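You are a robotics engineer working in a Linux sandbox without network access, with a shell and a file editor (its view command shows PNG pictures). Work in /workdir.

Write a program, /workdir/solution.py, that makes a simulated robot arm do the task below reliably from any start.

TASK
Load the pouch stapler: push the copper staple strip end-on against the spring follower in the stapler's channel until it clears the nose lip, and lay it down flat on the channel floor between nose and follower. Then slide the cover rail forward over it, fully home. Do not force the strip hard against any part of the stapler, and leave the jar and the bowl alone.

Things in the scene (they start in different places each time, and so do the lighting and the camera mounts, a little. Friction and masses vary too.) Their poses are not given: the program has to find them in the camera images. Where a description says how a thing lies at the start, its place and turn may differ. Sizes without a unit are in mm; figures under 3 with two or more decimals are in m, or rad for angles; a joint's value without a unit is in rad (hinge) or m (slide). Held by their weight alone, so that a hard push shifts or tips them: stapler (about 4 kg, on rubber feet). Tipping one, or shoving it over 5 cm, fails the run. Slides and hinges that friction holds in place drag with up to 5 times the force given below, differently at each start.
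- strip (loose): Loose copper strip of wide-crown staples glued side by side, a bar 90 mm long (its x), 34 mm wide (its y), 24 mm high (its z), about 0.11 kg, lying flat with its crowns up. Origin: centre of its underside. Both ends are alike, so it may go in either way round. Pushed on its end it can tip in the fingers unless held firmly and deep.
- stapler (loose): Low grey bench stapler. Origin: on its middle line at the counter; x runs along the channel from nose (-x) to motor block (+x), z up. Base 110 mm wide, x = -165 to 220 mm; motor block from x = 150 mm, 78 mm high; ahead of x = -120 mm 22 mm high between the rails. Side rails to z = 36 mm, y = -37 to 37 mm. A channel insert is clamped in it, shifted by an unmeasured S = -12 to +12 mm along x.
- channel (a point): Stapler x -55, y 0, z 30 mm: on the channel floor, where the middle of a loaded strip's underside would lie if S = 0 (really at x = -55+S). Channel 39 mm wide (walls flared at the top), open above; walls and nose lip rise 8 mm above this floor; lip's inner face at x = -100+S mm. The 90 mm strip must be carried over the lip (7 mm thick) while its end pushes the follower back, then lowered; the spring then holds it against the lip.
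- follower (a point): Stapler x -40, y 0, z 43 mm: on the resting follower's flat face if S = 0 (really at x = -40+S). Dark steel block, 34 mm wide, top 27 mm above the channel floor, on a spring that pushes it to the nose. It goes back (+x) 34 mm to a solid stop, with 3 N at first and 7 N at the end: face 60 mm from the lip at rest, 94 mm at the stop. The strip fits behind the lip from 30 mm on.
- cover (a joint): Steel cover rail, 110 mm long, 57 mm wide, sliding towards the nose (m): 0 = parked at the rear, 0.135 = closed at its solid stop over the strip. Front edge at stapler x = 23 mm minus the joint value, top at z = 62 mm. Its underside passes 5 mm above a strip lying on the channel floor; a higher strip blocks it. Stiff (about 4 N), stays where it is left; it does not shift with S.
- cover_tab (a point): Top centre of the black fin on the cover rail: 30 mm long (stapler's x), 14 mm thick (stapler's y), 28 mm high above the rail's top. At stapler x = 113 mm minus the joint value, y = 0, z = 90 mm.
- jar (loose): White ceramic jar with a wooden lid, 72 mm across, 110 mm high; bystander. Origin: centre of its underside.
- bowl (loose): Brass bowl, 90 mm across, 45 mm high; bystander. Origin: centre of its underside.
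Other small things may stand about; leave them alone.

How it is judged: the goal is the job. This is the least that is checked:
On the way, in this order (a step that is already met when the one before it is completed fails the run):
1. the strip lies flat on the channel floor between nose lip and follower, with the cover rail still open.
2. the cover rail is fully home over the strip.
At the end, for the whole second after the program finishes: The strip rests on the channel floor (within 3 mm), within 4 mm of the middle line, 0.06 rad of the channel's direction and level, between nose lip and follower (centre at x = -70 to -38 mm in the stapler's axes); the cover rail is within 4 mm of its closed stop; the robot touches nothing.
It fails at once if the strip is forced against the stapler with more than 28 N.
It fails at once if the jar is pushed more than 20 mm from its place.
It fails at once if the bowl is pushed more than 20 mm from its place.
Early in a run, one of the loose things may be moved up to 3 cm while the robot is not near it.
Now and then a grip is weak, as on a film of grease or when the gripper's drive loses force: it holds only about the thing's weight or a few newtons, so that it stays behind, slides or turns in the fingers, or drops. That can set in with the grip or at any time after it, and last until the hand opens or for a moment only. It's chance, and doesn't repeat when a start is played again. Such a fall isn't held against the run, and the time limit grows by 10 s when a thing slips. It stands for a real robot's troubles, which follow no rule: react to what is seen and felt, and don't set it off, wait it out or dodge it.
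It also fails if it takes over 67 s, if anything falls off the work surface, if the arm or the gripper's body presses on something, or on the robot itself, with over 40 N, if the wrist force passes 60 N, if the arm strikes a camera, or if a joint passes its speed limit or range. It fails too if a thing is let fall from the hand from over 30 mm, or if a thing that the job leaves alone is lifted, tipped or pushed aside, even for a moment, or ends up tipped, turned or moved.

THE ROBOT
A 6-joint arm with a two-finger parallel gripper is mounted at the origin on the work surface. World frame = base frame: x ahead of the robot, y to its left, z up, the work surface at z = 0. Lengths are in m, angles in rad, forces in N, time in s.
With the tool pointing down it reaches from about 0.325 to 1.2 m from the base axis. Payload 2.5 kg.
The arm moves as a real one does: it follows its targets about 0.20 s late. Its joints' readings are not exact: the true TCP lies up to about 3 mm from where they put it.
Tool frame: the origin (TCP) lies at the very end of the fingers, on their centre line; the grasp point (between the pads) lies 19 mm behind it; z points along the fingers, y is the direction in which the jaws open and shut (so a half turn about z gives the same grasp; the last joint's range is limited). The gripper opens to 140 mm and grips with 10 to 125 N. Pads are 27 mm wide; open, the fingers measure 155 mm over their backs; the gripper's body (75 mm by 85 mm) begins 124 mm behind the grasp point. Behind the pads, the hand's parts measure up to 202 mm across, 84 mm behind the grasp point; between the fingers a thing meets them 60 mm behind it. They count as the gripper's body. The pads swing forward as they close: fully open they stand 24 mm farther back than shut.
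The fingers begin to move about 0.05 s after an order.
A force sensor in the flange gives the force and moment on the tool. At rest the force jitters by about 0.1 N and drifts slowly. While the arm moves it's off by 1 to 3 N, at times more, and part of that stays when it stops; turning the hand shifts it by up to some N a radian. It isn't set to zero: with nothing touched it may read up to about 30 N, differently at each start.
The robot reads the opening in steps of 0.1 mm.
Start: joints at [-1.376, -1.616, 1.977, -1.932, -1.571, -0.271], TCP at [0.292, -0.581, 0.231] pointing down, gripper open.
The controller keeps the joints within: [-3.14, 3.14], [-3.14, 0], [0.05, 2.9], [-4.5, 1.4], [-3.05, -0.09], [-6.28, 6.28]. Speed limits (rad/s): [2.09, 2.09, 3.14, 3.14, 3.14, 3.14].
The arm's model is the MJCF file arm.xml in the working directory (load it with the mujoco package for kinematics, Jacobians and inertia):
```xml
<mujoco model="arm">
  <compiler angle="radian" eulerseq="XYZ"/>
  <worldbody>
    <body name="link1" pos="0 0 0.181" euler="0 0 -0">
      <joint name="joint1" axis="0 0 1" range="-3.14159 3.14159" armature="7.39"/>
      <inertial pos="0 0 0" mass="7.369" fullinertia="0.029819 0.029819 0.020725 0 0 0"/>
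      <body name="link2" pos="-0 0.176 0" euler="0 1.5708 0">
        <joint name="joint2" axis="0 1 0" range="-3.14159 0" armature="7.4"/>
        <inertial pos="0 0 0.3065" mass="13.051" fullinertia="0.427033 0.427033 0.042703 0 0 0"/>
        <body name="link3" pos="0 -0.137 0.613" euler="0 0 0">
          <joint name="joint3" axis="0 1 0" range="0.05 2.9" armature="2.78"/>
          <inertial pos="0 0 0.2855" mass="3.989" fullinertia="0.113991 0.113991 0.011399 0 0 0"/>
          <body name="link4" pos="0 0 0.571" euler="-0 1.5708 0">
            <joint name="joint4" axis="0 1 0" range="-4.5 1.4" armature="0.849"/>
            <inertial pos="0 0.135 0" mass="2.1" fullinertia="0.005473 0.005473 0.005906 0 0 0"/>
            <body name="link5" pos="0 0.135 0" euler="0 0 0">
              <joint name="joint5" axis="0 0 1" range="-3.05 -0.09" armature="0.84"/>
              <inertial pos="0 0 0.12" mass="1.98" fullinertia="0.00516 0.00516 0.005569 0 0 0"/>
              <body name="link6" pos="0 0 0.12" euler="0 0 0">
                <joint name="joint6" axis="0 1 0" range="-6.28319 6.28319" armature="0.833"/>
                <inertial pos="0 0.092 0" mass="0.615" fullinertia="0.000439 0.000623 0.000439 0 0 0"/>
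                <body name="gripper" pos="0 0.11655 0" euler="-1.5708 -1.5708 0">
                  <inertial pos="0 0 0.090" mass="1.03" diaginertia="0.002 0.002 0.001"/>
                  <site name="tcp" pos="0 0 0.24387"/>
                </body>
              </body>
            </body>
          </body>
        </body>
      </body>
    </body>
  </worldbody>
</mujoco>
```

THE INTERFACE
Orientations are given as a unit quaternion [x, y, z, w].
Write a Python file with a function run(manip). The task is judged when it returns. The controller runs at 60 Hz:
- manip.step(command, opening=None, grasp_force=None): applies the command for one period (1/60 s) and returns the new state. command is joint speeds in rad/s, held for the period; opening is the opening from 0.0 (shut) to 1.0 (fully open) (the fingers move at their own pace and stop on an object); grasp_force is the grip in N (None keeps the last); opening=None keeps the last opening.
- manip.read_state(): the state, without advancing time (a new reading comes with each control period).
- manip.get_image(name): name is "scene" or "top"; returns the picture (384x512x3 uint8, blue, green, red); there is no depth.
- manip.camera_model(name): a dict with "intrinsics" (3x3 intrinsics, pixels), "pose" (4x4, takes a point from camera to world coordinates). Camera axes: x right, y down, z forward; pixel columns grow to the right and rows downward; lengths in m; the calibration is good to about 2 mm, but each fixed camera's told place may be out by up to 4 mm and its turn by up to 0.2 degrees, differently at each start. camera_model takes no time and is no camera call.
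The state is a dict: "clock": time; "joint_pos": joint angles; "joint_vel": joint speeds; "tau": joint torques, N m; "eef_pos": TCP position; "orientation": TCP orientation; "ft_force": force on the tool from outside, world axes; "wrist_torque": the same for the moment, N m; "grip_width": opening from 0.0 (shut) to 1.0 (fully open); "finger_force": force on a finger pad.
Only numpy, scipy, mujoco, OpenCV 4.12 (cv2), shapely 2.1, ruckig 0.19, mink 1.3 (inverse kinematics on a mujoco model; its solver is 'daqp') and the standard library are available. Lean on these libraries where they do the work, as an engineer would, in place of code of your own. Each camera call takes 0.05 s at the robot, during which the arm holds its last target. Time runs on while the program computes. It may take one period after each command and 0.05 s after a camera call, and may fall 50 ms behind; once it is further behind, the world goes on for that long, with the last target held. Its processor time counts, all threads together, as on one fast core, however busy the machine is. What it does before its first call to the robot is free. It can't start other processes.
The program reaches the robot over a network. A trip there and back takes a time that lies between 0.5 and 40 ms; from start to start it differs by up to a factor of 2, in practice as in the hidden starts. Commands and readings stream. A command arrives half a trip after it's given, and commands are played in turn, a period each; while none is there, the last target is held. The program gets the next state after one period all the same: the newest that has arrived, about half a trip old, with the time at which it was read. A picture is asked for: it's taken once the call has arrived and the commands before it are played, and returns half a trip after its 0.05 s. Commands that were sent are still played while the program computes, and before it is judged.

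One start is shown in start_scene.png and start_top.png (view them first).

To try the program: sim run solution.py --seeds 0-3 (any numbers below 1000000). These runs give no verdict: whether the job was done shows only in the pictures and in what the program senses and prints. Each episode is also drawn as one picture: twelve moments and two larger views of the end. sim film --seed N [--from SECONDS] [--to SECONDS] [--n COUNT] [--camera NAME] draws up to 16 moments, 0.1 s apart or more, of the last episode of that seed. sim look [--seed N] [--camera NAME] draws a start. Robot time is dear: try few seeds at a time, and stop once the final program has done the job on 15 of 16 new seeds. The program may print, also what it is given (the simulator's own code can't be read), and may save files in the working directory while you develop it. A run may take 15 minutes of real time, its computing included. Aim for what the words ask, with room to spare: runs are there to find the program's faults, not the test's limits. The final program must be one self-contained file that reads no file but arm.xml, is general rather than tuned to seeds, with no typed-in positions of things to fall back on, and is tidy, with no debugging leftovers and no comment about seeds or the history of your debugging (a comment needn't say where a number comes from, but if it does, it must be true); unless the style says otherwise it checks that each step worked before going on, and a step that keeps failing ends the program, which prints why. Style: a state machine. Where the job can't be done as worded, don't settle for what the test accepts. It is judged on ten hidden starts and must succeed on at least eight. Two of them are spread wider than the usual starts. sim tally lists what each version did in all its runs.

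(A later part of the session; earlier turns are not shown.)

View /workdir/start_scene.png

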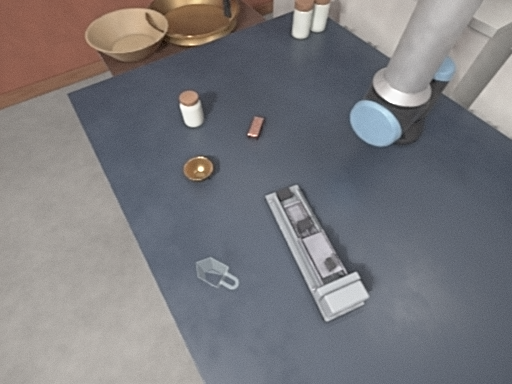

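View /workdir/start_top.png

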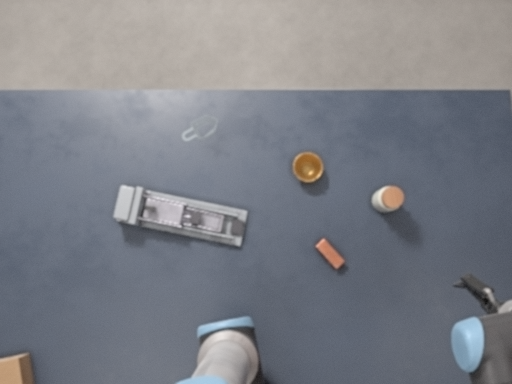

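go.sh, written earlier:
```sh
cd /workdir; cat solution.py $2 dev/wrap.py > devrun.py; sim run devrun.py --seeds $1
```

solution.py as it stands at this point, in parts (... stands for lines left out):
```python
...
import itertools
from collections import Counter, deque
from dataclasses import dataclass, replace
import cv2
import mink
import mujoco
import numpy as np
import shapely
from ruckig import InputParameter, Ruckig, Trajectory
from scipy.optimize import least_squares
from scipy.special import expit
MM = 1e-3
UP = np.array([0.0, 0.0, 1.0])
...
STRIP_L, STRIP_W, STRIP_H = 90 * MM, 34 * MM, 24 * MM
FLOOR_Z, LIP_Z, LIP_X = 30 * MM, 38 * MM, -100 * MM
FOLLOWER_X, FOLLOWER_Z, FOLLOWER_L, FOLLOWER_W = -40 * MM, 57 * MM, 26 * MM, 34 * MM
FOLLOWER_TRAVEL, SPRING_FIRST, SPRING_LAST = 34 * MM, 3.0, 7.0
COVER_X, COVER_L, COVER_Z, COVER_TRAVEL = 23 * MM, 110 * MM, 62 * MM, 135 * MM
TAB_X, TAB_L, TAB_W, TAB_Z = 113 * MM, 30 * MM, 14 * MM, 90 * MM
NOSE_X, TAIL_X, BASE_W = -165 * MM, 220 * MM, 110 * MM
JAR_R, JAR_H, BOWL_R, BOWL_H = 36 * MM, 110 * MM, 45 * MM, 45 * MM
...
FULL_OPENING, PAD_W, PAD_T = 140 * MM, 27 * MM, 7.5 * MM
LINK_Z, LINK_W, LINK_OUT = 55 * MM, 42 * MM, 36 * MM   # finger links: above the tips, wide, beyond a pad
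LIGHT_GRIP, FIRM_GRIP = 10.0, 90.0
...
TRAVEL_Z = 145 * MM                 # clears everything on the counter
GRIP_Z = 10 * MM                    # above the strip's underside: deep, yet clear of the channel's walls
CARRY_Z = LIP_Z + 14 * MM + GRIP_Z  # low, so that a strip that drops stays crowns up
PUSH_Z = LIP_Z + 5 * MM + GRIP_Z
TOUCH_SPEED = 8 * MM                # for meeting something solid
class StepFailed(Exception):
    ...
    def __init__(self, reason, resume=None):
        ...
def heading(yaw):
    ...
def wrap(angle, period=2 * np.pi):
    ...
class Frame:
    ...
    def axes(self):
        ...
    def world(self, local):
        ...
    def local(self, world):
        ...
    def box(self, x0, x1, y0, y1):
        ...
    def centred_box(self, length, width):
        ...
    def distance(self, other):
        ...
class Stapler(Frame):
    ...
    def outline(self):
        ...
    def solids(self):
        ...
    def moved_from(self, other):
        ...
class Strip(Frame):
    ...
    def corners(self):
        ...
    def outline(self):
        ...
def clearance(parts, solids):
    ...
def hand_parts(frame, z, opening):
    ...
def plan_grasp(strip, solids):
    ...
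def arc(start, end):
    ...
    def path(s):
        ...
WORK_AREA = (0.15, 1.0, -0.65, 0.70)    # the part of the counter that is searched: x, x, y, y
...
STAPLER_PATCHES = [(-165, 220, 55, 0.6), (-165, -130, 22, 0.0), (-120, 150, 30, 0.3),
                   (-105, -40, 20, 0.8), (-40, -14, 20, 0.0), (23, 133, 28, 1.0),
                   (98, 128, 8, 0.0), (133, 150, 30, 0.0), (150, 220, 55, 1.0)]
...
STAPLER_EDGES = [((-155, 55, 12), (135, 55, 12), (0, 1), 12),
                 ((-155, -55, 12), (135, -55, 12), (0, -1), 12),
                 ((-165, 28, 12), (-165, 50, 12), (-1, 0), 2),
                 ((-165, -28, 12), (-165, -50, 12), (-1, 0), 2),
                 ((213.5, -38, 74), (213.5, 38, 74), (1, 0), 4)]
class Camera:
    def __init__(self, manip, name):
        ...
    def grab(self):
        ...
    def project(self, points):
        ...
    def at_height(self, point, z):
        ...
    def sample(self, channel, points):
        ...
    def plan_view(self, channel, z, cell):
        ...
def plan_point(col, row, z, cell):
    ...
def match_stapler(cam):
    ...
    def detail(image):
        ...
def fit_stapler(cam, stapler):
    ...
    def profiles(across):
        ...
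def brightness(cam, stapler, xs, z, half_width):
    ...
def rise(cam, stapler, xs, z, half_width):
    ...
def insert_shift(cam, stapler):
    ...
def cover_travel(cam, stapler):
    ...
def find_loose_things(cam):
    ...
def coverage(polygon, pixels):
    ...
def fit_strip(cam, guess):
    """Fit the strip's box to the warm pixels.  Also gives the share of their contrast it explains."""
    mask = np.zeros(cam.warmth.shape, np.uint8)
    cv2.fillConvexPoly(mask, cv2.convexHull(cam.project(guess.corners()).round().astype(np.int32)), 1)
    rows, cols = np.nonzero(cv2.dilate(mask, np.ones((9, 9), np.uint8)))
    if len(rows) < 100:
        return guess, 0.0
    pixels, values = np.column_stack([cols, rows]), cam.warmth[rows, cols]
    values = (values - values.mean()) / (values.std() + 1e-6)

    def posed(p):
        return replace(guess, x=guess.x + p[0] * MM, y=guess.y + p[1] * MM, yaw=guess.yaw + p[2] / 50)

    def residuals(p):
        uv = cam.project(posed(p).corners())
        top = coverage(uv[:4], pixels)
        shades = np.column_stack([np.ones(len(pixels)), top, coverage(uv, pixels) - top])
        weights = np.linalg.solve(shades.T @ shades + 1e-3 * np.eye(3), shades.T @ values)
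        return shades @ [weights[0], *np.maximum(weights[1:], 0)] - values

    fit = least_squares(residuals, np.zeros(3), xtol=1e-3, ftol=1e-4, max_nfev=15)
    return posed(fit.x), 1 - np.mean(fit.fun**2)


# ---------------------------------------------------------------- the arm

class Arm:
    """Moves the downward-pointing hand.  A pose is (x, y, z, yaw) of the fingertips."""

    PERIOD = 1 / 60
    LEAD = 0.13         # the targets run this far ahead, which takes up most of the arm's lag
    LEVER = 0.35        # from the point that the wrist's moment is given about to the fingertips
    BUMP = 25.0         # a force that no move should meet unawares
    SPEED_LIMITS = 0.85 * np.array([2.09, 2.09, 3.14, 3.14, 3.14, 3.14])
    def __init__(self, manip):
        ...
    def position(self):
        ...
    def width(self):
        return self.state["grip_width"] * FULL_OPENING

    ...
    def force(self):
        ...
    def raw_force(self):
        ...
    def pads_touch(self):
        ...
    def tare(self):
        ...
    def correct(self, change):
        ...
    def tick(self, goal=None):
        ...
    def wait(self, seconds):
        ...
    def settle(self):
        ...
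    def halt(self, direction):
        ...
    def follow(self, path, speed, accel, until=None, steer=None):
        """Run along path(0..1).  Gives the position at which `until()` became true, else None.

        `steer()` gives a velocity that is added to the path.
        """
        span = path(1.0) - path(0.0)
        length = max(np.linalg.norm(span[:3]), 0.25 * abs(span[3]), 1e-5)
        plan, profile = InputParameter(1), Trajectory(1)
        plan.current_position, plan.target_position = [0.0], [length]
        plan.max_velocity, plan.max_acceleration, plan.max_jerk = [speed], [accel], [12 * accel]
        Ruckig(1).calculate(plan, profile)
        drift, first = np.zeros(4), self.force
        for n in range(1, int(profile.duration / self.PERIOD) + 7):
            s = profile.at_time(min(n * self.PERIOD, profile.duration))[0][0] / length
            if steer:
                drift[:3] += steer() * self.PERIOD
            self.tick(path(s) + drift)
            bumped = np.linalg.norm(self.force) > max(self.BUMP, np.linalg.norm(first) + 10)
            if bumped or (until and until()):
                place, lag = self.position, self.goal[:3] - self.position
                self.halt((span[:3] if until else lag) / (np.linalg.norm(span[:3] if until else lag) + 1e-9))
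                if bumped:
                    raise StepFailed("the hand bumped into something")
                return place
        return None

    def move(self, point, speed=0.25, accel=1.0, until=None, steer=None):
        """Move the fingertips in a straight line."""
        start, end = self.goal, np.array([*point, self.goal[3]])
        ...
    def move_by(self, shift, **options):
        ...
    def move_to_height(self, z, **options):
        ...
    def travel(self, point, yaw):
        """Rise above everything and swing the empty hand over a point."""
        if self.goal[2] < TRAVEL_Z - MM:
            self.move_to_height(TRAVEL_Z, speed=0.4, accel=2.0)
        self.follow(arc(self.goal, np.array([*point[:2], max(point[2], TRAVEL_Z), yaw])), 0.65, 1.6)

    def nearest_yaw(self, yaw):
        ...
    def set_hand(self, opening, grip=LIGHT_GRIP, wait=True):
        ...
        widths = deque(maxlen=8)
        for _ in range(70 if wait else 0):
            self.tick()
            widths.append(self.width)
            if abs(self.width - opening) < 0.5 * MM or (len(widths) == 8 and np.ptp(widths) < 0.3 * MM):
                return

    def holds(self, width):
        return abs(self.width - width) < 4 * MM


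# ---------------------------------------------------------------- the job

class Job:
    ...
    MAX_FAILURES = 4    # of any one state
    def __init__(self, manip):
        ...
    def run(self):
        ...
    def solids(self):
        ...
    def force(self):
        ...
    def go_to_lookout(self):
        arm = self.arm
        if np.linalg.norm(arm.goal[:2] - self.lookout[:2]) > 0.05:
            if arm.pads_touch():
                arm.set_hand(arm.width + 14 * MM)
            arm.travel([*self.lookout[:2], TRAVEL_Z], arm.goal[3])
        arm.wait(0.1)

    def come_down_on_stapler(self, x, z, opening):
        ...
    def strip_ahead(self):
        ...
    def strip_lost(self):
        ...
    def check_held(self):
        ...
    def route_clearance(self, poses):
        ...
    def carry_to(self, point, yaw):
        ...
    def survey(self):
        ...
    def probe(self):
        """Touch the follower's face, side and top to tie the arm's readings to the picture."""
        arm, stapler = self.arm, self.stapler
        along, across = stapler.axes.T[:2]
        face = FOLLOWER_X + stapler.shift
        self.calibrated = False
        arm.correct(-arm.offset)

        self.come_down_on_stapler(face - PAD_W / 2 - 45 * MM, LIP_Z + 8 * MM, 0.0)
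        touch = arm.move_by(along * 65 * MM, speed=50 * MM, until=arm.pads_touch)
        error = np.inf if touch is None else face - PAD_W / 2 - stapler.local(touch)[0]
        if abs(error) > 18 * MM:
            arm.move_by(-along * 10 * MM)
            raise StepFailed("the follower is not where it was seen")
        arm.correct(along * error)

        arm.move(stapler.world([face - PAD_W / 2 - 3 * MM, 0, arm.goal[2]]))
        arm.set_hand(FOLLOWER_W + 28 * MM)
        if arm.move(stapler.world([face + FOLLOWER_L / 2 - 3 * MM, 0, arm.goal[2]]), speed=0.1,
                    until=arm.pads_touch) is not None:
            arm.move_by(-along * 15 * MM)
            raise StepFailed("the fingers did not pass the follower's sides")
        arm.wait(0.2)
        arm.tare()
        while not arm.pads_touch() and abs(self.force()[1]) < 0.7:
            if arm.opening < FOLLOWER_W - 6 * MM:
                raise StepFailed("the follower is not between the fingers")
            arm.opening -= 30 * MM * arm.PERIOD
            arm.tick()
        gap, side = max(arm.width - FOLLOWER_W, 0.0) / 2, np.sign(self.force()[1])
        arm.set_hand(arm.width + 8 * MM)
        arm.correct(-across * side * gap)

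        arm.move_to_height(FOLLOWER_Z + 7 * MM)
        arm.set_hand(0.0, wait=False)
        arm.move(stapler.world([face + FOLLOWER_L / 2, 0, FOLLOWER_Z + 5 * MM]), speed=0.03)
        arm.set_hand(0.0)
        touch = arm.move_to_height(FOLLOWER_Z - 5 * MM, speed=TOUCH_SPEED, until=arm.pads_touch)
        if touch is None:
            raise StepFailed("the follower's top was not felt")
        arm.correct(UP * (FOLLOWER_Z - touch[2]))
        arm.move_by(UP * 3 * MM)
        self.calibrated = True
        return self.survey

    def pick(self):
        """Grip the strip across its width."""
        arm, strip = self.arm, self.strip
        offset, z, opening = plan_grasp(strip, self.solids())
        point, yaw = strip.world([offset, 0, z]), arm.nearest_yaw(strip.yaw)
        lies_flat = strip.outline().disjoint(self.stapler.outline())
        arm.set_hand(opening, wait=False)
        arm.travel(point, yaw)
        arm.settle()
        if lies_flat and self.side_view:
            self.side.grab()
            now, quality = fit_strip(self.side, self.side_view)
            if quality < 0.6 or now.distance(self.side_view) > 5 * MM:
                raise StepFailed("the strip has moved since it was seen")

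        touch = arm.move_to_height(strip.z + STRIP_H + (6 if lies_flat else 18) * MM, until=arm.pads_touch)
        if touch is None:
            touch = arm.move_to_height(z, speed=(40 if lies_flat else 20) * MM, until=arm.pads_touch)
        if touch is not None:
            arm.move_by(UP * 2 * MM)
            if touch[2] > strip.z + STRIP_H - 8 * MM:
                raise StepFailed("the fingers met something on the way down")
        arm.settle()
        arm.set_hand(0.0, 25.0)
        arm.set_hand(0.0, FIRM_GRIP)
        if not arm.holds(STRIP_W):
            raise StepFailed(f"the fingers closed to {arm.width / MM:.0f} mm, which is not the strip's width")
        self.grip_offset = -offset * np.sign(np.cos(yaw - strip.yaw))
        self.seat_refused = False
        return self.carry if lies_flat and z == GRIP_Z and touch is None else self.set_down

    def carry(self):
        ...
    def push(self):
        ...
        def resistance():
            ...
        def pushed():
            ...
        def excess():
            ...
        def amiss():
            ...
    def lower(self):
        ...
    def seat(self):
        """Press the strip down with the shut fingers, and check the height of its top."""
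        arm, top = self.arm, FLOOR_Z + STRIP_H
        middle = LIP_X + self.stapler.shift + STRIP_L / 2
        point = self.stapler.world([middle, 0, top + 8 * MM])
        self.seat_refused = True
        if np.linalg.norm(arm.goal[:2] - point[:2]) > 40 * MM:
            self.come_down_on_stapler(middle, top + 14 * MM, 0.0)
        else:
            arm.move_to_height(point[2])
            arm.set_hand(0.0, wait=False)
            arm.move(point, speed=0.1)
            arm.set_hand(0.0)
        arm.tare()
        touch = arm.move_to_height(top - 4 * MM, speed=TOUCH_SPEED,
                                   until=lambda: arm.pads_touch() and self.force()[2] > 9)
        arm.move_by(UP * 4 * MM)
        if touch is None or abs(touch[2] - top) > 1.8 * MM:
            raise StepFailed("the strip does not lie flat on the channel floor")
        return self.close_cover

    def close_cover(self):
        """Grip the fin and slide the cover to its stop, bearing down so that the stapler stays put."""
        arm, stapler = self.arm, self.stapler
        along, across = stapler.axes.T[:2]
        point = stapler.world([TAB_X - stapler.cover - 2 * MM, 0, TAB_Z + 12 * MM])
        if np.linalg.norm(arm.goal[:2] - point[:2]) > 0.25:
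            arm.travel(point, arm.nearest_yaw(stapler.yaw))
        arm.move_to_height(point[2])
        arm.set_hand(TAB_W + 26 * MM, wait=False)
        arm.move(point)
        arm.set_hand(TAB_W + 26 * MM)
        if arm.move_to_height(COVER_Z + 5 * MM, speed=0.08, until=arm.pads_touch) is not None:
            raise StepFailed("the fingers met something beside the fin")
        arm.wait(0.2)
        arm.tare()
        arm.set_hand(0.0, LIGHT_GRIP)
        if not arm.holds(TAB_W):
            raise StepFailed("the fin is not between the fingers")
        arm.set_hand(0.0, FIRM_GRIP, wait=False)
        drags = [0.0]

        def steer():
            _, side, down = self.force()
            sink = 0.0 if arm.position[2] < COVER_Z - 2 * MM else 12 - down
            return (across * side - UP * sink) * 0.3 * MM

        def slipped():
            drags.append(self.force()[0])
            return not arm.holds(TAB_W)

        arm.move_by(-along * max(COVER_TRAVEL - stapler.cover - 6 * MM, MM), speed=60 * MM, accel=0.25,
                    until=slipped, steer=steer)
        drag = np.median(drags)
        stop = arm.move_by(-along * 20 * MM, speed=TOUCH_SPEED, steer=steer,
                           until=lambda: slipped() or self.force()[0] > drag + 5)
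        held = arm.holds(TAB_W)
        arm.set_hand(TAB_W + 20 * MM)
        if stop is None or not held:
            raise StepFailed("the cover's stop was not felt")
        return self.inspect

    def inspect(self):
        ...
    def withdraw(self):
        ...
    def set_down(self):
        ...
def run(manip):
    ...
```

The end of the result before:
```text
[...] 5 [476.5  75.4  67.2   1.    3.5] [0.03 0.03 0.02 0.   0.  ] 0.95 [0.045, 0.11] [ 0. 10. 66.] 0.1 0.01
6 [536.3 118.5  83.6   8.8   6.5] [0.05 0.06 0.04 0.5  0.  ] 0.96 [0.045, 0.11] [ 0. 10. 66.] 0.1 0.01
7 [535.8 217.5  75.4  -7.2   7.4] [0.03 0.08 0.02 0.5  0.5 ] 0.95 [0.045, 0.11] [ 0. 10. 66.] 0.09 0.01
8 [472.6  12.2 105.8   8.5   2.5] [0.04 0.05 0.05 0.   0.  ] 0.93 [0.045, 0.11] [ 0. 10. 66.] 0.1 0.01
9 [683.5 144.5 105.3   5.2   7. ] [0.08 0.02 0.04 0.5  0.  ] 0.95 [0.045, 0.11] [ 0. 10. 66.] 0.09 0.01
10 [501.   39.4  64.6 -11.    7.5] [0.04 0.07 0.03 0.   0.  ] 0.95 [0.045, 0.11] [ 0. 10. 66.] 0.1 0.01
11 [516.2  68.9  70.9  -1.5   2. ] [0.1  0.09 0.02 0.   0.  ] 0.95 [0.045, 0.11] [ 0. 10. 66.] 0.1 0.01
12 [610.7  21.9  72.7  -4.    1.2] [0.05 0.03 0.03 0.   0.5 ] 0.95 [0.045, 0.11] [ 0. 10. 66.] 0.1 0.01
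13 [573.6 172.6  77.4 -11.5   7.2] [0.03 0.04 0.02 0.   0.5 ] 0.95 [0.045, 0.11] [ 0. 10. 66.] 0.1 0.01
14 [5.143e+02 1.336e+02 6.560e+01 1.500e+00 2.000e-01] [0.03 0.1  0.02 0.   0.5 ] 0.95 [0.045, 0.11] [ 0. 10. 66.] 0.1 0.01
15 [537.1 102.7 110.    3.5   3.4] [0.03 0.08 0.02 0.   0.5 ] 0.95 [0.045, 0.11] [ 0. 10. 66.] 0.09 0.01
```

```bash
cd /workdir; cat > dev/show.py <<'E'
import sys,pickle,numpy as np; sys.path.insert(0,'/workdir')
from solution import *
np.set_printoptions(precision=1,suppress=True,linewidth=200,floatmode='fixed')
d=pickle.load(open(sys.argv[1],'rb')); t0,t1,n=float(sys.argv[2]),float(sys.argv[3]),int(sys.argv[4])
for i,(tag,s,g,off,z,st,a) in enumerate(d['log']):
    if t0<=s['clock']<=t1 and i%n==0 and st:
        st=Stapler(**st); m=s['wrist_torque']; f=np.array([-m[1]/.35,m[0]/.35,s['ft_force'][2]])-z
        print('%.2f'%s['clock'],tag,st.local(g[:3])*1e3,st.local(s['eef_pos']+off)*1e3,'F',f@st.axes,'w %.1f/%.0f ff %.1f'%(s['grip_width']*140,a[0]*140,s['finger_force']))
E
bash dev/go.sh 1
```

```text
seed 1: ran (33.72 s, 0.22 s of it while the program computed)
  peaks (forces smoothed over 0.04 s; joint_speed as a share of its limit): {'wrist_N': 19.3, 'joint_speed': 0.52}
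  printed:
    0.0 s survey | 0.1 s probe | 8.1 s survey | 10.7 s pick off [ 6.5 -0.2 -2.1] S -6.5 cov 3.0 | failed: the fingers closed to 29 mm, which is not the strip's width | 14.5 s survey | 16.6 s pick off [ 6.5 -0.2 -2.1] S -6.5 cov 3.0 | failed: the fingers closed to 29 mm, which is not the strip's width | 20.5 s survey | 22.6 s pick off [ 6.5 -0.2 -2.1] S -6.5 cov 3.0 | failed: the fingers closed to 29 mm, which is not the strip's width | 26.4 s survey | 28.5 s pick off [ 6.5 -0.2 -2.1] S -6.5 cov 3.0 | failed: the fingers closed to 29 mm, which is not the strip's width | Giving up: 'pick' keeps failing: the fingers closed to 29 mm, which is not the strip's width
    logs/17231523.pkl
seed 1 drawn, picture: /workdir/pics/film_18_1.png
1 run
```

```bash
cd /workdir; python dev/show.py logs/17231523.pkl 2 8.3 5; python dev/show.py logs/17231523.pkl 13 15 3
```

View /workdir/pics/film_18_1.png

```text
2.00 probe [-105.0   -0.0  145.0] [-100.1   -2.2  144.5] F [ 0.3 -0.1  0.5] w 0.0/0 ff 0.0
2.08 probe [-105.0   -0.0  145.0] [-102.0   -1.2  144.7] F [-0.1 -0.0 -0.4] w 0.0/0 ff 0.0
2.17 probe [-105.0   -0.0  145.0] [-103.6   -0.6  144.9] F [-0.1 -0.0 -0.8] w 0.0/0 ff 0.0
2.25 probe [-105.0   -0.0  145.0] [-104.4   -0.3  145.0] F [-0.0 -0.1 -0.5] w 0.0/0 ff 0.0
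2.33 probe [-105.0   -0.0  145.0] [-104.7   -0.1  145.0] F [-0.0 -0.1 -0.4] w 0.0/0 ff 0.0
2.42 probe [-105.0   -0.0  143.8] [-104.9   -0.1  145.0] F [-0.0 -0.0 -0.4] w 0.0/0 ff 0.0
2.50 probe [-105.0   -0.0  136.9] [-105.0   -0.2  143.7] F [ 0.0 -0.1  0.9] w 0.0/0 ff 0.0
2.58 probe [-105.0   -0.0  123.0] [-105.2   -0.6  136.7] F [-0.0 -0.1  1.8] w 0.0/0 ff 0.0
2.67 probe [-105.0   -0.0  103.3] [-105.3   -0.8  122.1] F [-0.0 -0.1  2.7] w 0.0/0 ff 0.0
2.75 probe [-105.0   -0.0   82.5] [-105.4   -0.9  101.4] F [-0.0 -0.1  1.3] w 0.0/0 ff 0.0
2.83 probe [-105.0   -0.0   63.9] [-105.3   -0.7   79.2] F [-0.1 -0.1  0.0] w 0.0/0 ff 0.0
2.92 probe [-105.0    0.0   51.7] [-105.1   -0.2   59.9] F [-0.0 -0.0 -2.2] w 0.0/0 ff 0.0
3.00 probe [-105.0    0.0   46.5] [-105.0    0.1   47.7] F [-0.1 -0.1 -1.8] w 0.0/0 ff 0.0
3.08 probe [-105.0    0.0   46.0] [-104.8    0.4   43.0] F [-0.1 -0.0 -0.9] w 0.0/0 ff 0.0
3.17 probe [-105.0    0.0   46.0] [-104.9    0.2   43.6] F [-0.1 -0.1  0.2] w 0.0/0 ff 0.0
3.25 probe [-103.2   -0.0   46.0] [-104.9   -0.0   44.8] F [-0.2 -0.1 -0.2] w 0.0/0 ff 0.0
3.33 probe [-99.1  -0.0  46.0] [-103.1   -0.1   45.5] F [-0.3 -0.1 -0.3] w 0.0/0 ff 0.0
3.42 probe [-94.9  -0.0  46.0] [-98.8  -0.1  45.8] F [-0.1 -0.1  0.6] w 0.0/0 ff 0.0
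3.50 probe [-90.7   0.0  46.0] [-94.3  -0.0  45.9] F [ 0.0 -0.1 -1.0] w 0.0/0 ff 0.0
3.58 probe [-86.6  -0.0  46.0] [-90.0  -0.0  46.0] F [-0.0 -0.1 -1.0] w 0.0/0 ff 0.0
3.67 probe [-82.4  -0.0  46.0] [-85.7  -0.0  46.0] F [-0.1 -0.1 -0.4] w 0.0/0 ff 0.0
3.75 probe [-78.2   0.0  46.0] [-81.5  -0.0  46.0] F [-0.0 -0.1 -0.9] w 0.0/0 ff 0.0
3.83 probe [-74.1  -0.0  46.0] [-77.3  -0.0  46.0] F [-0.0 -0.1 -1.1] w 0.0/0 ff 0.0
3.92 probe [-69.9  -0.0  46.0] [-73.1  -0.0  46.0] F [-0.0 -0.1 -0.1] w 0.0/0 ff 0.0
4.00 probe [-65.7   0.0  46.0] [-69.0  -0.0  46.0] F [-0.0 -0.1 -0.5] w 0.0/0 ff 0.0
4.08 probe [-60.0  -0.0  46.0] [-58.6  -0.1  46.1] F [-4.9  0.2 -1.9] w 0.0/0 ff 2.4
4.17 probe [-61.5   0.0  46.0] [-57.1  -0.0  46.1] F [-2.5 -0.5 -1.9] w -0.0/0 ff 1.3
4.25 probe [-63.0   0.0  46.0] [-59.7  -0.0  46.0] F [-1.7 -0.1 -1.1] w -0.0/0 ff 0.8
4.33 probe [-63.0  -0.0  46.0] [-62.2  -0.0  46.0] F [-0.2 -0.1 -0.1] w 0.0/0 ff 0.0
4.42 probe [-63.0  -0.0  46.0] [-62.8  -0.0  46.0] F [-0.1 -0.1 -0.4] w 0.0/62 ff 0.0
4.50 probe [-63.0  -0.0  46.0] [-63.0  -0.0  46.0] F [-0.0 -0.0 -0.2] w 16.1/62 ff 0.0
4.58 probe [-63.0  -0.0  46.0] [-63.0  -0.0  46.0] F [ 0.0 -0.1 -0.5] w 36.9/62 ff 0.0
4.67 probe [-63.0  -0.0  46.0] [-63.0  -0.0  46.0] F [ 0.0 -0.1 -0.5] w 57.7/62 ff 0.0
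4.75 probe [-62.8  -0.0  46.0] [-63.0  -0.0  46.0] F [-0.0 -0.1 -0.6] w 62.0/62 ff 0.0
4.83 probe [-58.6  -0.0  46.0] [-62.5  -0.0  46.0] F [-0.4 -0.1 -0.2] w 62.0/62 ff 0.0
4.92 probe [-50.5  -0.0  46.0] [-58.3  -0.1  46.0] F [-0.5 -0.1 -0.6] w 62.0/62 ff 0.0
5.00 probe [-42.3   0.0  46.0] [-50.0  -0.1  46.0] F [-0.1 -0.0  0.4] w 62.0/62 ff 0.0
5.08 probe [-37.0   0.0  46.0] [-41.2  -0.1  46.0] F [ 0.3 -0.1  0.1] w 62.0/62 ff 0.0
5.17 probe [-36.5   0.0  46.0] [-35.8  -0.0  46.0] F [ 0.5 -0.1  0.7] w 62.0/62 ff 0.0
5.25 probe [-36.5   0.0  46.0] [-35.2  -0.0  46.0] F [ 0.0 -0.1  0.3] w 62.0/62 ff 0.0
5.33 probe [-36.5   0.0  46.0] [-35.8  -0.0  46.0] F [-0.1 -0.1  0.4] w 62.0/62 ff 0.0
5.42 probe [-36.5   0.0  46.0] [-36.2  -0.0  46.0] F [-0.1 -0.1  0.6] w 62.0/62 ff 0.0
5.50 probe [-36.5   0.0  46.0] [-36.4  -0.0  46.0] F [0.0 0.0 0.0] w 61.8/60 ff 0.0
5.58 probe [-36.5   0.0  46.0] [-36.4  -0.0  46.0] F [-0.0  0.0  0.2] w 59.4/57 ff 0.0
5.67 probe [-36.5   0.0  46.0] [-36.5  -0.0  46.0] F [0.0 0.0 0.1] w 56.9/55 ff 0.0
5.75 probe [-36.5   0.0  46.0] [-36.5  -0.0  46.0] F [ 0.0  0.0 -0.0] w 54.4/52 ff 0.0
5.83 probe [-36.5   0.0  46.0] [-36.5  -0.0  46.0] F [0.0 0.0 0.1] w 51.9/50 ff 0.0
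5.92 probe [-36.5   0.0  46.0] [-36.5  -0.0  46.0] F [ 0.0  0.0 -0.0] w 49.4/47 ff 0.0
6.00 probe [-36.5   0.0  46.0] [-36.5   0.0  46.0] F [ 0.0 -0.0  0.1] w 46.9/45 ff 0.0
6.08 probe [-36.5   0.0  46.0] [-36.5  -0.0  46.0] F [0.0 0.0 0.1] w 44.4/42 ff 0.0
6.17 probe [-36.5   0.0  46.0] [-36.5  -0.0  46.0] F [ 0.0  0.0 -0.0] w 41.9/40 ff 0.0
6.25 probe [-36.5   0.0  46.0] [-36.5  -0.0  46.0] F [0.0 0.0 0.2] w 39.4/37 ff 0.0
6.33 probe [-36.5   0.0  46.0] [-36.5   0.0  46.0] F [0.0 0.0 0.0] w 36.9/35 ff 0.0
6.42 probe [-36.5   0.0  46.0] [-36.5   0.0  46.0] F [-0.1  1.5  1.4] w 34.4/32 ff 0.8
6.50 probe [-36.5   0.0  46.0] [-36.5   0.1  46.0] F [-0.0 -0.2 -0.1] w 37.5/42 ff 0.0
6.58 probe [-36.5  -0.2  46.1] [-36.5  -0.2  46.0] F [ 0.0  0.0 -0.1] w 42.4/42 ff 0.0
6.67 probe [-36.5  -0.2  49.1] [-36.5  -0.1  46.2] F [ 0.0 -0.0 -0.2] w 42.4/42 ff 0.0
6.75 probe [-36.5  -0.2  56.8] [-36.4   0.1  49.2] F [ 0.1  0.0 -2.0] w 42.4/42 ff 0.0
6.83 probe [-36.5  -0.2  62.9] [-36.4  -0.0  56.9] F [ 0.1  0.0 -2.1] w 42.4/42 ff 0.0
6.92 probe [-36.5  -0.2  64.0] [-36.6  -0.5  63.8] F [ 0.1 -0.0  0.1] w 42.4/42 ff 0.0
7.00 probe [-36.5  -0.2  64.0] [-36.6  -0.6  65.4] F [ 0.0 -0.0 -0.2] w 42.4/42 ff 0.0
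7.08 probe [-35.7  -0.1  63.4] [-36.5  -0.3  64.8] F [ 0.0  0.0 -0.5] w 38.3/0 ff 0.0
7.17 probe [-33.8  -0.0  62.2] [-35.6  -0.2  63.8] F [-0.1 -0.0 -0.9] w 18.0/0 ff 0.0
7.25 probe [-33.5  -0.0  62.0] [-33.8  -0.0  62.3] F [ 0.3  0.0 -1.1] w 0.6/0 ff 0.0
7.33 probe [-33.5  -0.0  62.0] [-33.2   0.1  61.9] F [ 0.1  0.0 -0.7] w 0.0/0 ff 0.0
7.42 probe [-33.5  -0.0  61.5] [-33.3   0.0  61.9] F [ 0.0  0.0 -0.4] w 0.0/0 ff 0.0
7.50 probe [-33.5  -0.0  60.9] [-33.5  -0.0  61.5] F [ 0.0  0.0 -0.0] w 0.0/0 ff 0.0
7.58 probe [-33.5  -0.0  60.2] [-33.5  -0.0  60.8] F [ 0.0  0.0 -0.2] w 0.0/0 ff 0.0
7.67 probe [-33.5  -0.0  59.5] [-33.5   0.0  60.1] F [ 0.0  0.0 -0.4] w 0.0/0 ff 0.0
7.75 probe [-33.5  -0.0  58.9] [-33.5  -0.0  59.4] F [0.0 0.0 0.3] w 0.0/0 ff 0.0
7.83 probe [-33.5  -0.0  57.1] [-33.6  -0.2  56.8] F [ 0.9  4.3 10.7] w 0.0/0 ff 5.3
7.92 probe [-33.5  -0.0  59.0] [-33.5  -0.1  57.0] F [0.8 2.1 2.7] w 0.0/0 ff 1.5
8.00 probe [-33.5  -0.0  60.0] [-33.5   0.1  58.7] F [0.0 0.0 0.3] w 0.0/0 ff 0.0
8.08 probe [-33.5  -0.0  60.0] [-33.5  -0.1  60.1] F [0.0 0.0 0.4] w 0.0/0 ff 0.0
8.17 survey [-33.5  -0.0  61.2] [-33.5  -0.1  60.2] F [ 0.0 -0.0 -0.2] w 0.0/0 ff 0.0
8.25 survey [-33.5  -0.0  72.3] [-33.4   0.3  61.6] F [ 0.0 -0.0 -2.9] w 0.0/0 ff 0.0
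13.01 pick [-476.7  344.3   32.6] [-476.8  344.3   37.4] F [ 0.0  0.1 -1.1] w 66.0/66 ff 0.0
13.06 pick [-476.7  344.3   30.4] [-476.6  344.4   31.3] F [ 0.1  0.1 -2.3] w 66.0/66 ff 0.0
13.11 pick [-476.7  344.3   30.0] [-476.4  344.4   27.9] F [ 0.1  0.1 -2.0] w 66.0/66 ff 0.0
13.16 pick [-476.7  344.3   30.0] [-476.3  344.5   26.9] F [ 0.1  0.1 -1.5] w 66.0/66 ff 0.0
13.21 pick [-476.7  344.3   30.0] [-476.4  344.4   27.4] F [0.1 0.1 0.2] w 66.0/66 ff 0.0
13.26 pick [-476.7  344.3   29.8] [-476.6  344.3   28.2] F [ 0.1  0.1 -0.5] w 66.0/66 ff 0.0
13.31 pick [-476.7  344.3   28.3] [-476.7  344.3   28.8] F [0.1 0.1 0.0] w 66.0/66 ff 0.0
13.36 pick [-476.7  344.3   26.3] [-476.9  344.2   28.6] F [0.0 0.1 0.6] w 66.0/66 ff 0.0
13.41 pick [-476.7  344.3   24.3] [-476.9  344.2   27.3] F [ 0.0  0.1 -0.1] w 66.0/66 ff 0.0
13.46 pick [-476.7  344.3   22.3] [-476.9  344.2   25.3] F [0.0 0.1 0.3] w 66.0/66 ff 0.0
13.51 pick [-476.7  344.3   20.3] [-476.8  344.3   23.2] F [0.1 0.1 0.5] w 66.0/66 ff 0.0
13.56 pick [-476.7  344.3   18.3] [-476.7  344.3   21.1] F [ 0.1  0.1 -0.2] w 66.0/66 ff 0.0
13.61 pick [-476.7  344.3   16.3] [-476.7  344.3   19.0] F [ 0.1  0.1 -0.7] w 66.0/66 ff 0.0
13.66 pick [-476.7  344.3   14.3] [-476.7  344.3   17.0] F [ 0.1  0.1 -0.3] w 66.0/66 ff 0.0
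13.71 pick [-476.7  344.3   12.3] [-476.7  344.3   14.9] F [ 0.1  0.1 -0.9] w 66.0/66 ff 0.0
13.76 pick [-476.7  344.3   10.6] [-476.7  344.3   12.9] F [ 0.1  0.1 -0.8] w 66.0/66 ff 0.0
13.81 pick [-476.7  344.3   10.0] [-476.7  344.3   11.0] F [ 0.0  0.1 -1.4] w 66.0/66 ff 0.0
13.86 pick [-476.7  344.3   10.0] [-476.6  344.3    9.6] F [ 0.1  0.1 -2.2] w 66.0/66 ff 0.0
13.91 pick [-476.7  344.3   10.0] [-476.5  344.4    9.2] F [ 0.1  0.1 -1.4] w 66.0/66 ff 0.0
13.96 pick [-476.7  344.3   10.0] [-476.6  344.3    9.4] F [ 0.1  0.1 -1.1] w 66.0/66 ff 0.0
14.01 pick [-476.7  344.3   10.0] [-476.7  344.3    9.6] F [ 0.1  0.1 -1.1] w 66.0/66 ff 0.0
14.06 pick [-476.7  344.3   10.0] [-476.7  344.3    9.7] F [ 0.1  0.1 -1.1] w 66.0/66 ff 0.0
14.11 pick [-476.7  344.3   10.0] [-476.7  344.3    9.8] F [ 0.1  0.1 -0.7] w 66.0/0 ff 0.0
14.16 pick [-476.7  344.3   10.0] [-476.7  344.3    9.9] F [ 0.1  0.1 -0.8] w 58.1/0 ff 0.0
14.21 pick [-476.7  344.3   10.0] [-476.7  344.3    9.9] F [ 0.1  0.1 -0.9] w 45.7/0 ff 0.0
14.26 pick [-476.7  344.3   10.0] [-476.7  344.3   10.0] F [ 3.0 -5.2 11.7] w 33.4/0 ff 8.5
14.31 pick [-476.7  344.3   10.0] [-476.9  344.2   10.2] F [-0.5 -0.1  1.6] w 32.6/0 ff 25.7
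14.36 pick [-476.7  344.3   10.0] [-476.9  344.2   10.2] F [-0.2 -0.2  0.9] w 32.6/0 ff 25.6
14.41 pick [-476.7  344.3   10.0] [-476.9  344.2   10.2] F [22.4  7.5 84.8] w 29.6/0 ff 77.8
14.46 pick [-476.7  344.3   10.0] [-477.4  344.1   10.6] F [-0.6  0.1  3.6] w 28.9/0 ff 90.1
14.51 pick [-476.7  344.3   10.0] [-477.4  344.1   10.6] F [0.1 0.0 6.4] w 28.9/0 ff 90.4
14.56 survey [-476.7  344.3   10.0] [-477.4  344.1   10.6] F [-0.2 -0.0 -0.9] w 29.8/43 ff 77.8
14.61 survey [-476.7  344.3   10.0] [-477.3  344.1   10.5] F [-0.1  0.0 -0.9] w 31.1/43 ff 54.8
14.66 survey [-476.7  344.3   10.0] [-476.9  344.2   10.2] F [ 0.2  0.1 -1.4] w 41.3/43 ff 0.0
14.71 survey [-476.7  344.3   10.0] [-476.7  344.3   10.1] F [ 0.1  0.1 -1.1] w 42.8/43 ff 0.0
14.76 survey [-476.7  344.3   11.2] [-476.7  344.3   10.0] F [ 0.1  0.1 -1.1] w 43.0/43 ff 0.0
14.81 survey [-476.7  344.3   16.2] [-476.6  344.3   10.3] F [ 0.0  0.1 -2.4] w 43.0/43 ff 0.0
14.86 survey [-476.7  344.3   26.2] [-476.3  344.5   12.7] F [ 0.1  0.1 -3.5] w 43.0/43 ff 0.0
14.91 survey [-476.7  344.3   41.2] [-476.0  344.6   19.3] F [ 0.1  0.1 -3.7] w 43.0/43 ff 0.0
14.96 survey [-476.7  344.3   60.0] [-476.1  344.6   31.2] F [ 0.1  0.2 -4.9] w 43.0/43 ff 0.0
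```

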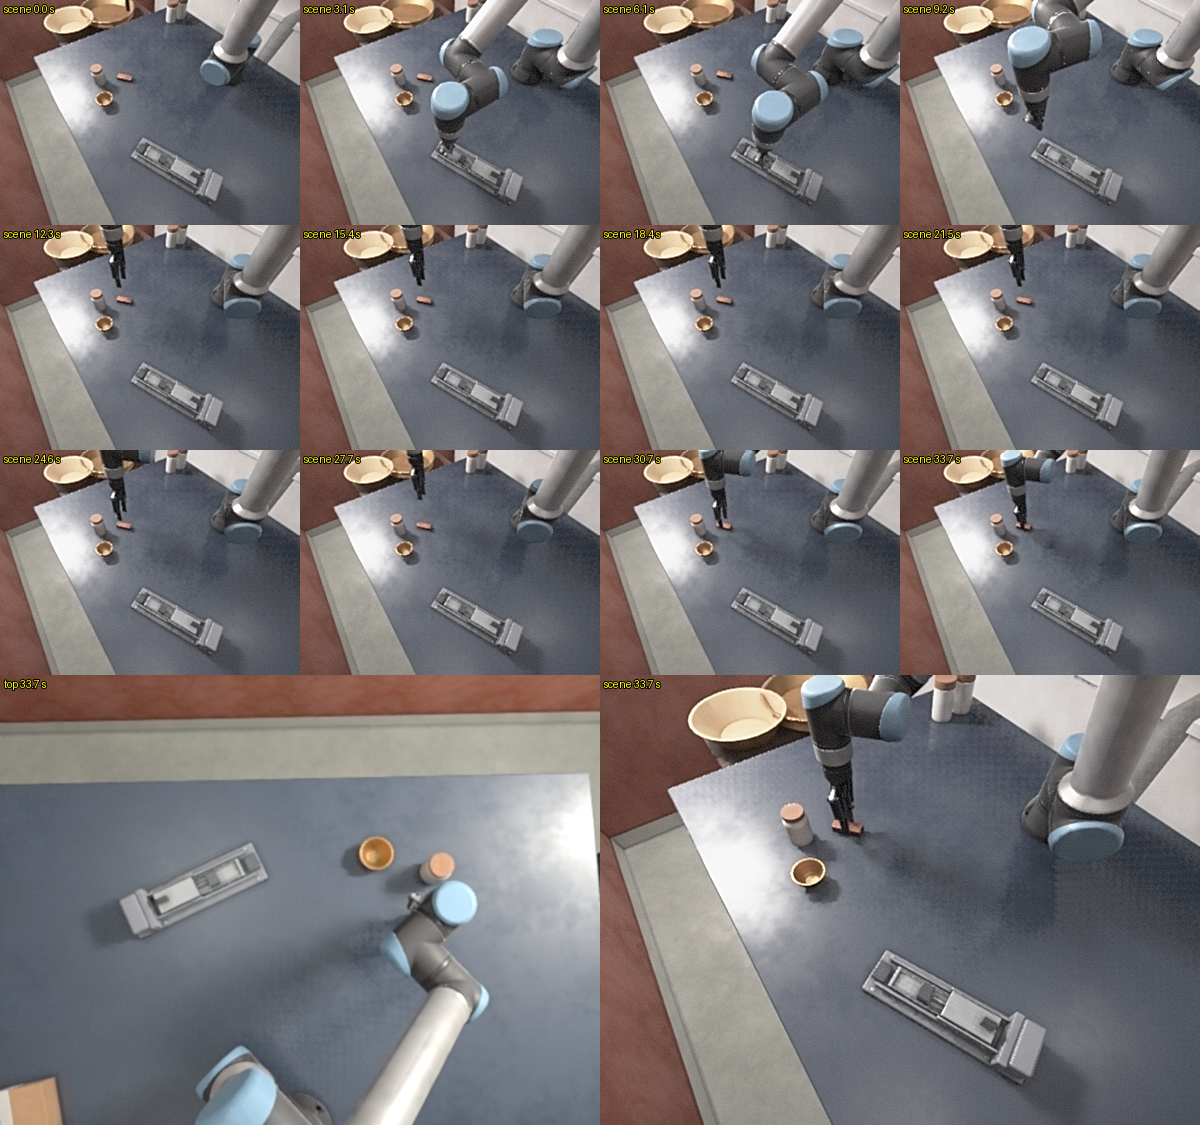

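```bash
cd /workdir; python - <<'E'
s=open('solution.py').read()
def rep(a,b,n=1):
    global s
    assert s.count(a)>=1,a
    s=s.replace(a,b)
rep("LEAD = 0.13         # the targets run this far ahead, which takes up most of the arm's lag","LEAD = 0.085        # the targets run this far ahead, which takes up part of the arm's lag\n    FLEX = 0.057 * MM   # by how much the opening reads too small, per newton of grip")
rep('''        return self.state["grip_width"] * FULL_OPENING
''','''        return self.state["grip_width"] * FULL_OPENING + self.FLEX * self.state["finger_force"]
''')
rep('''        for n in range(1, int(profile.duration / self.PERIOD) + 7):
''','''        for n in range(1, int(profile.duration / self.PERIOD) + 20):
''')
rep('''                return place
        return None
''','''                return place
            arrived = np.linalg.norm(self.position - self.goal[:3]) < max(0.3 * MM, 0.01 * speed)
            if n * self.PERIOD > profile.duration and arrived:
                break
        return None
''')
rep('''        self.follow(arc(self.goal, np.array([*point[:2], max(point[2], TRAVEL_Z), yaw])), 0.65, 1.6)
''','''        radius = min(np.hypot(*point[:2]), np.hypot(*self.goal[:2]))
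        self.follow(arc(self.goal, np.array([*point[:2], TRAVEL_Z, yaw])), min(0.8, 1.6 * radius), 2.0)
''')
rep('''    def holds(self, width):
''','''    def tighten(self):
        """Raise the grip gradually: a jump makes the pads kick forward."""
        for self.grip in np.linspace(self.grip, FIRM_GRIP, 20):
            self.tick()

    def holds(self, width):
''')
rep('''        arm.set_hand(0.0, 25.0)
        arm.set_hand(0.0, FIRM_GRIP)
''','''        arm.set_hand(0.0)
        arm.tighten()
''')
rep("arm.set_hand(0.0, FIRM_GRIP, wait=False)","arm.tighten()")
rep("arm.travel([*self.lookout[:2], TRAVEL_Z], arm.goal[3])","arm.travel(self.lookout, arm.goal[3])")
open('solution.py','w').write(s)
E
bash dev/go.sh 1
```

```text
seed 1: ran (36.48 s, 0.27 s of it while the program computed)
  peaks (forces smoothed over 0.04 s; joint_speed as a share of its limit): {'wrist_N': 24.21, 'joint_speed': 0.62}
  printed:
    0.0 s survey | 0.1 s probe | 7.5 s survey | 9.8 s pick off [ 7.1 -0.2 -2.1] S -6.5 cov 3.0 | 13.4 s carry | 16.4 s push | 20.7 s lower | 23.5 s seat | 25.6 s close_cover | 32.7 s inspect | The strip is loaded and the cover rail is home. cover 135.5
    logs/17327431.pkl
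seed 1 drawn, picture: /workdir/pics/film_19_1.png
1 run
```

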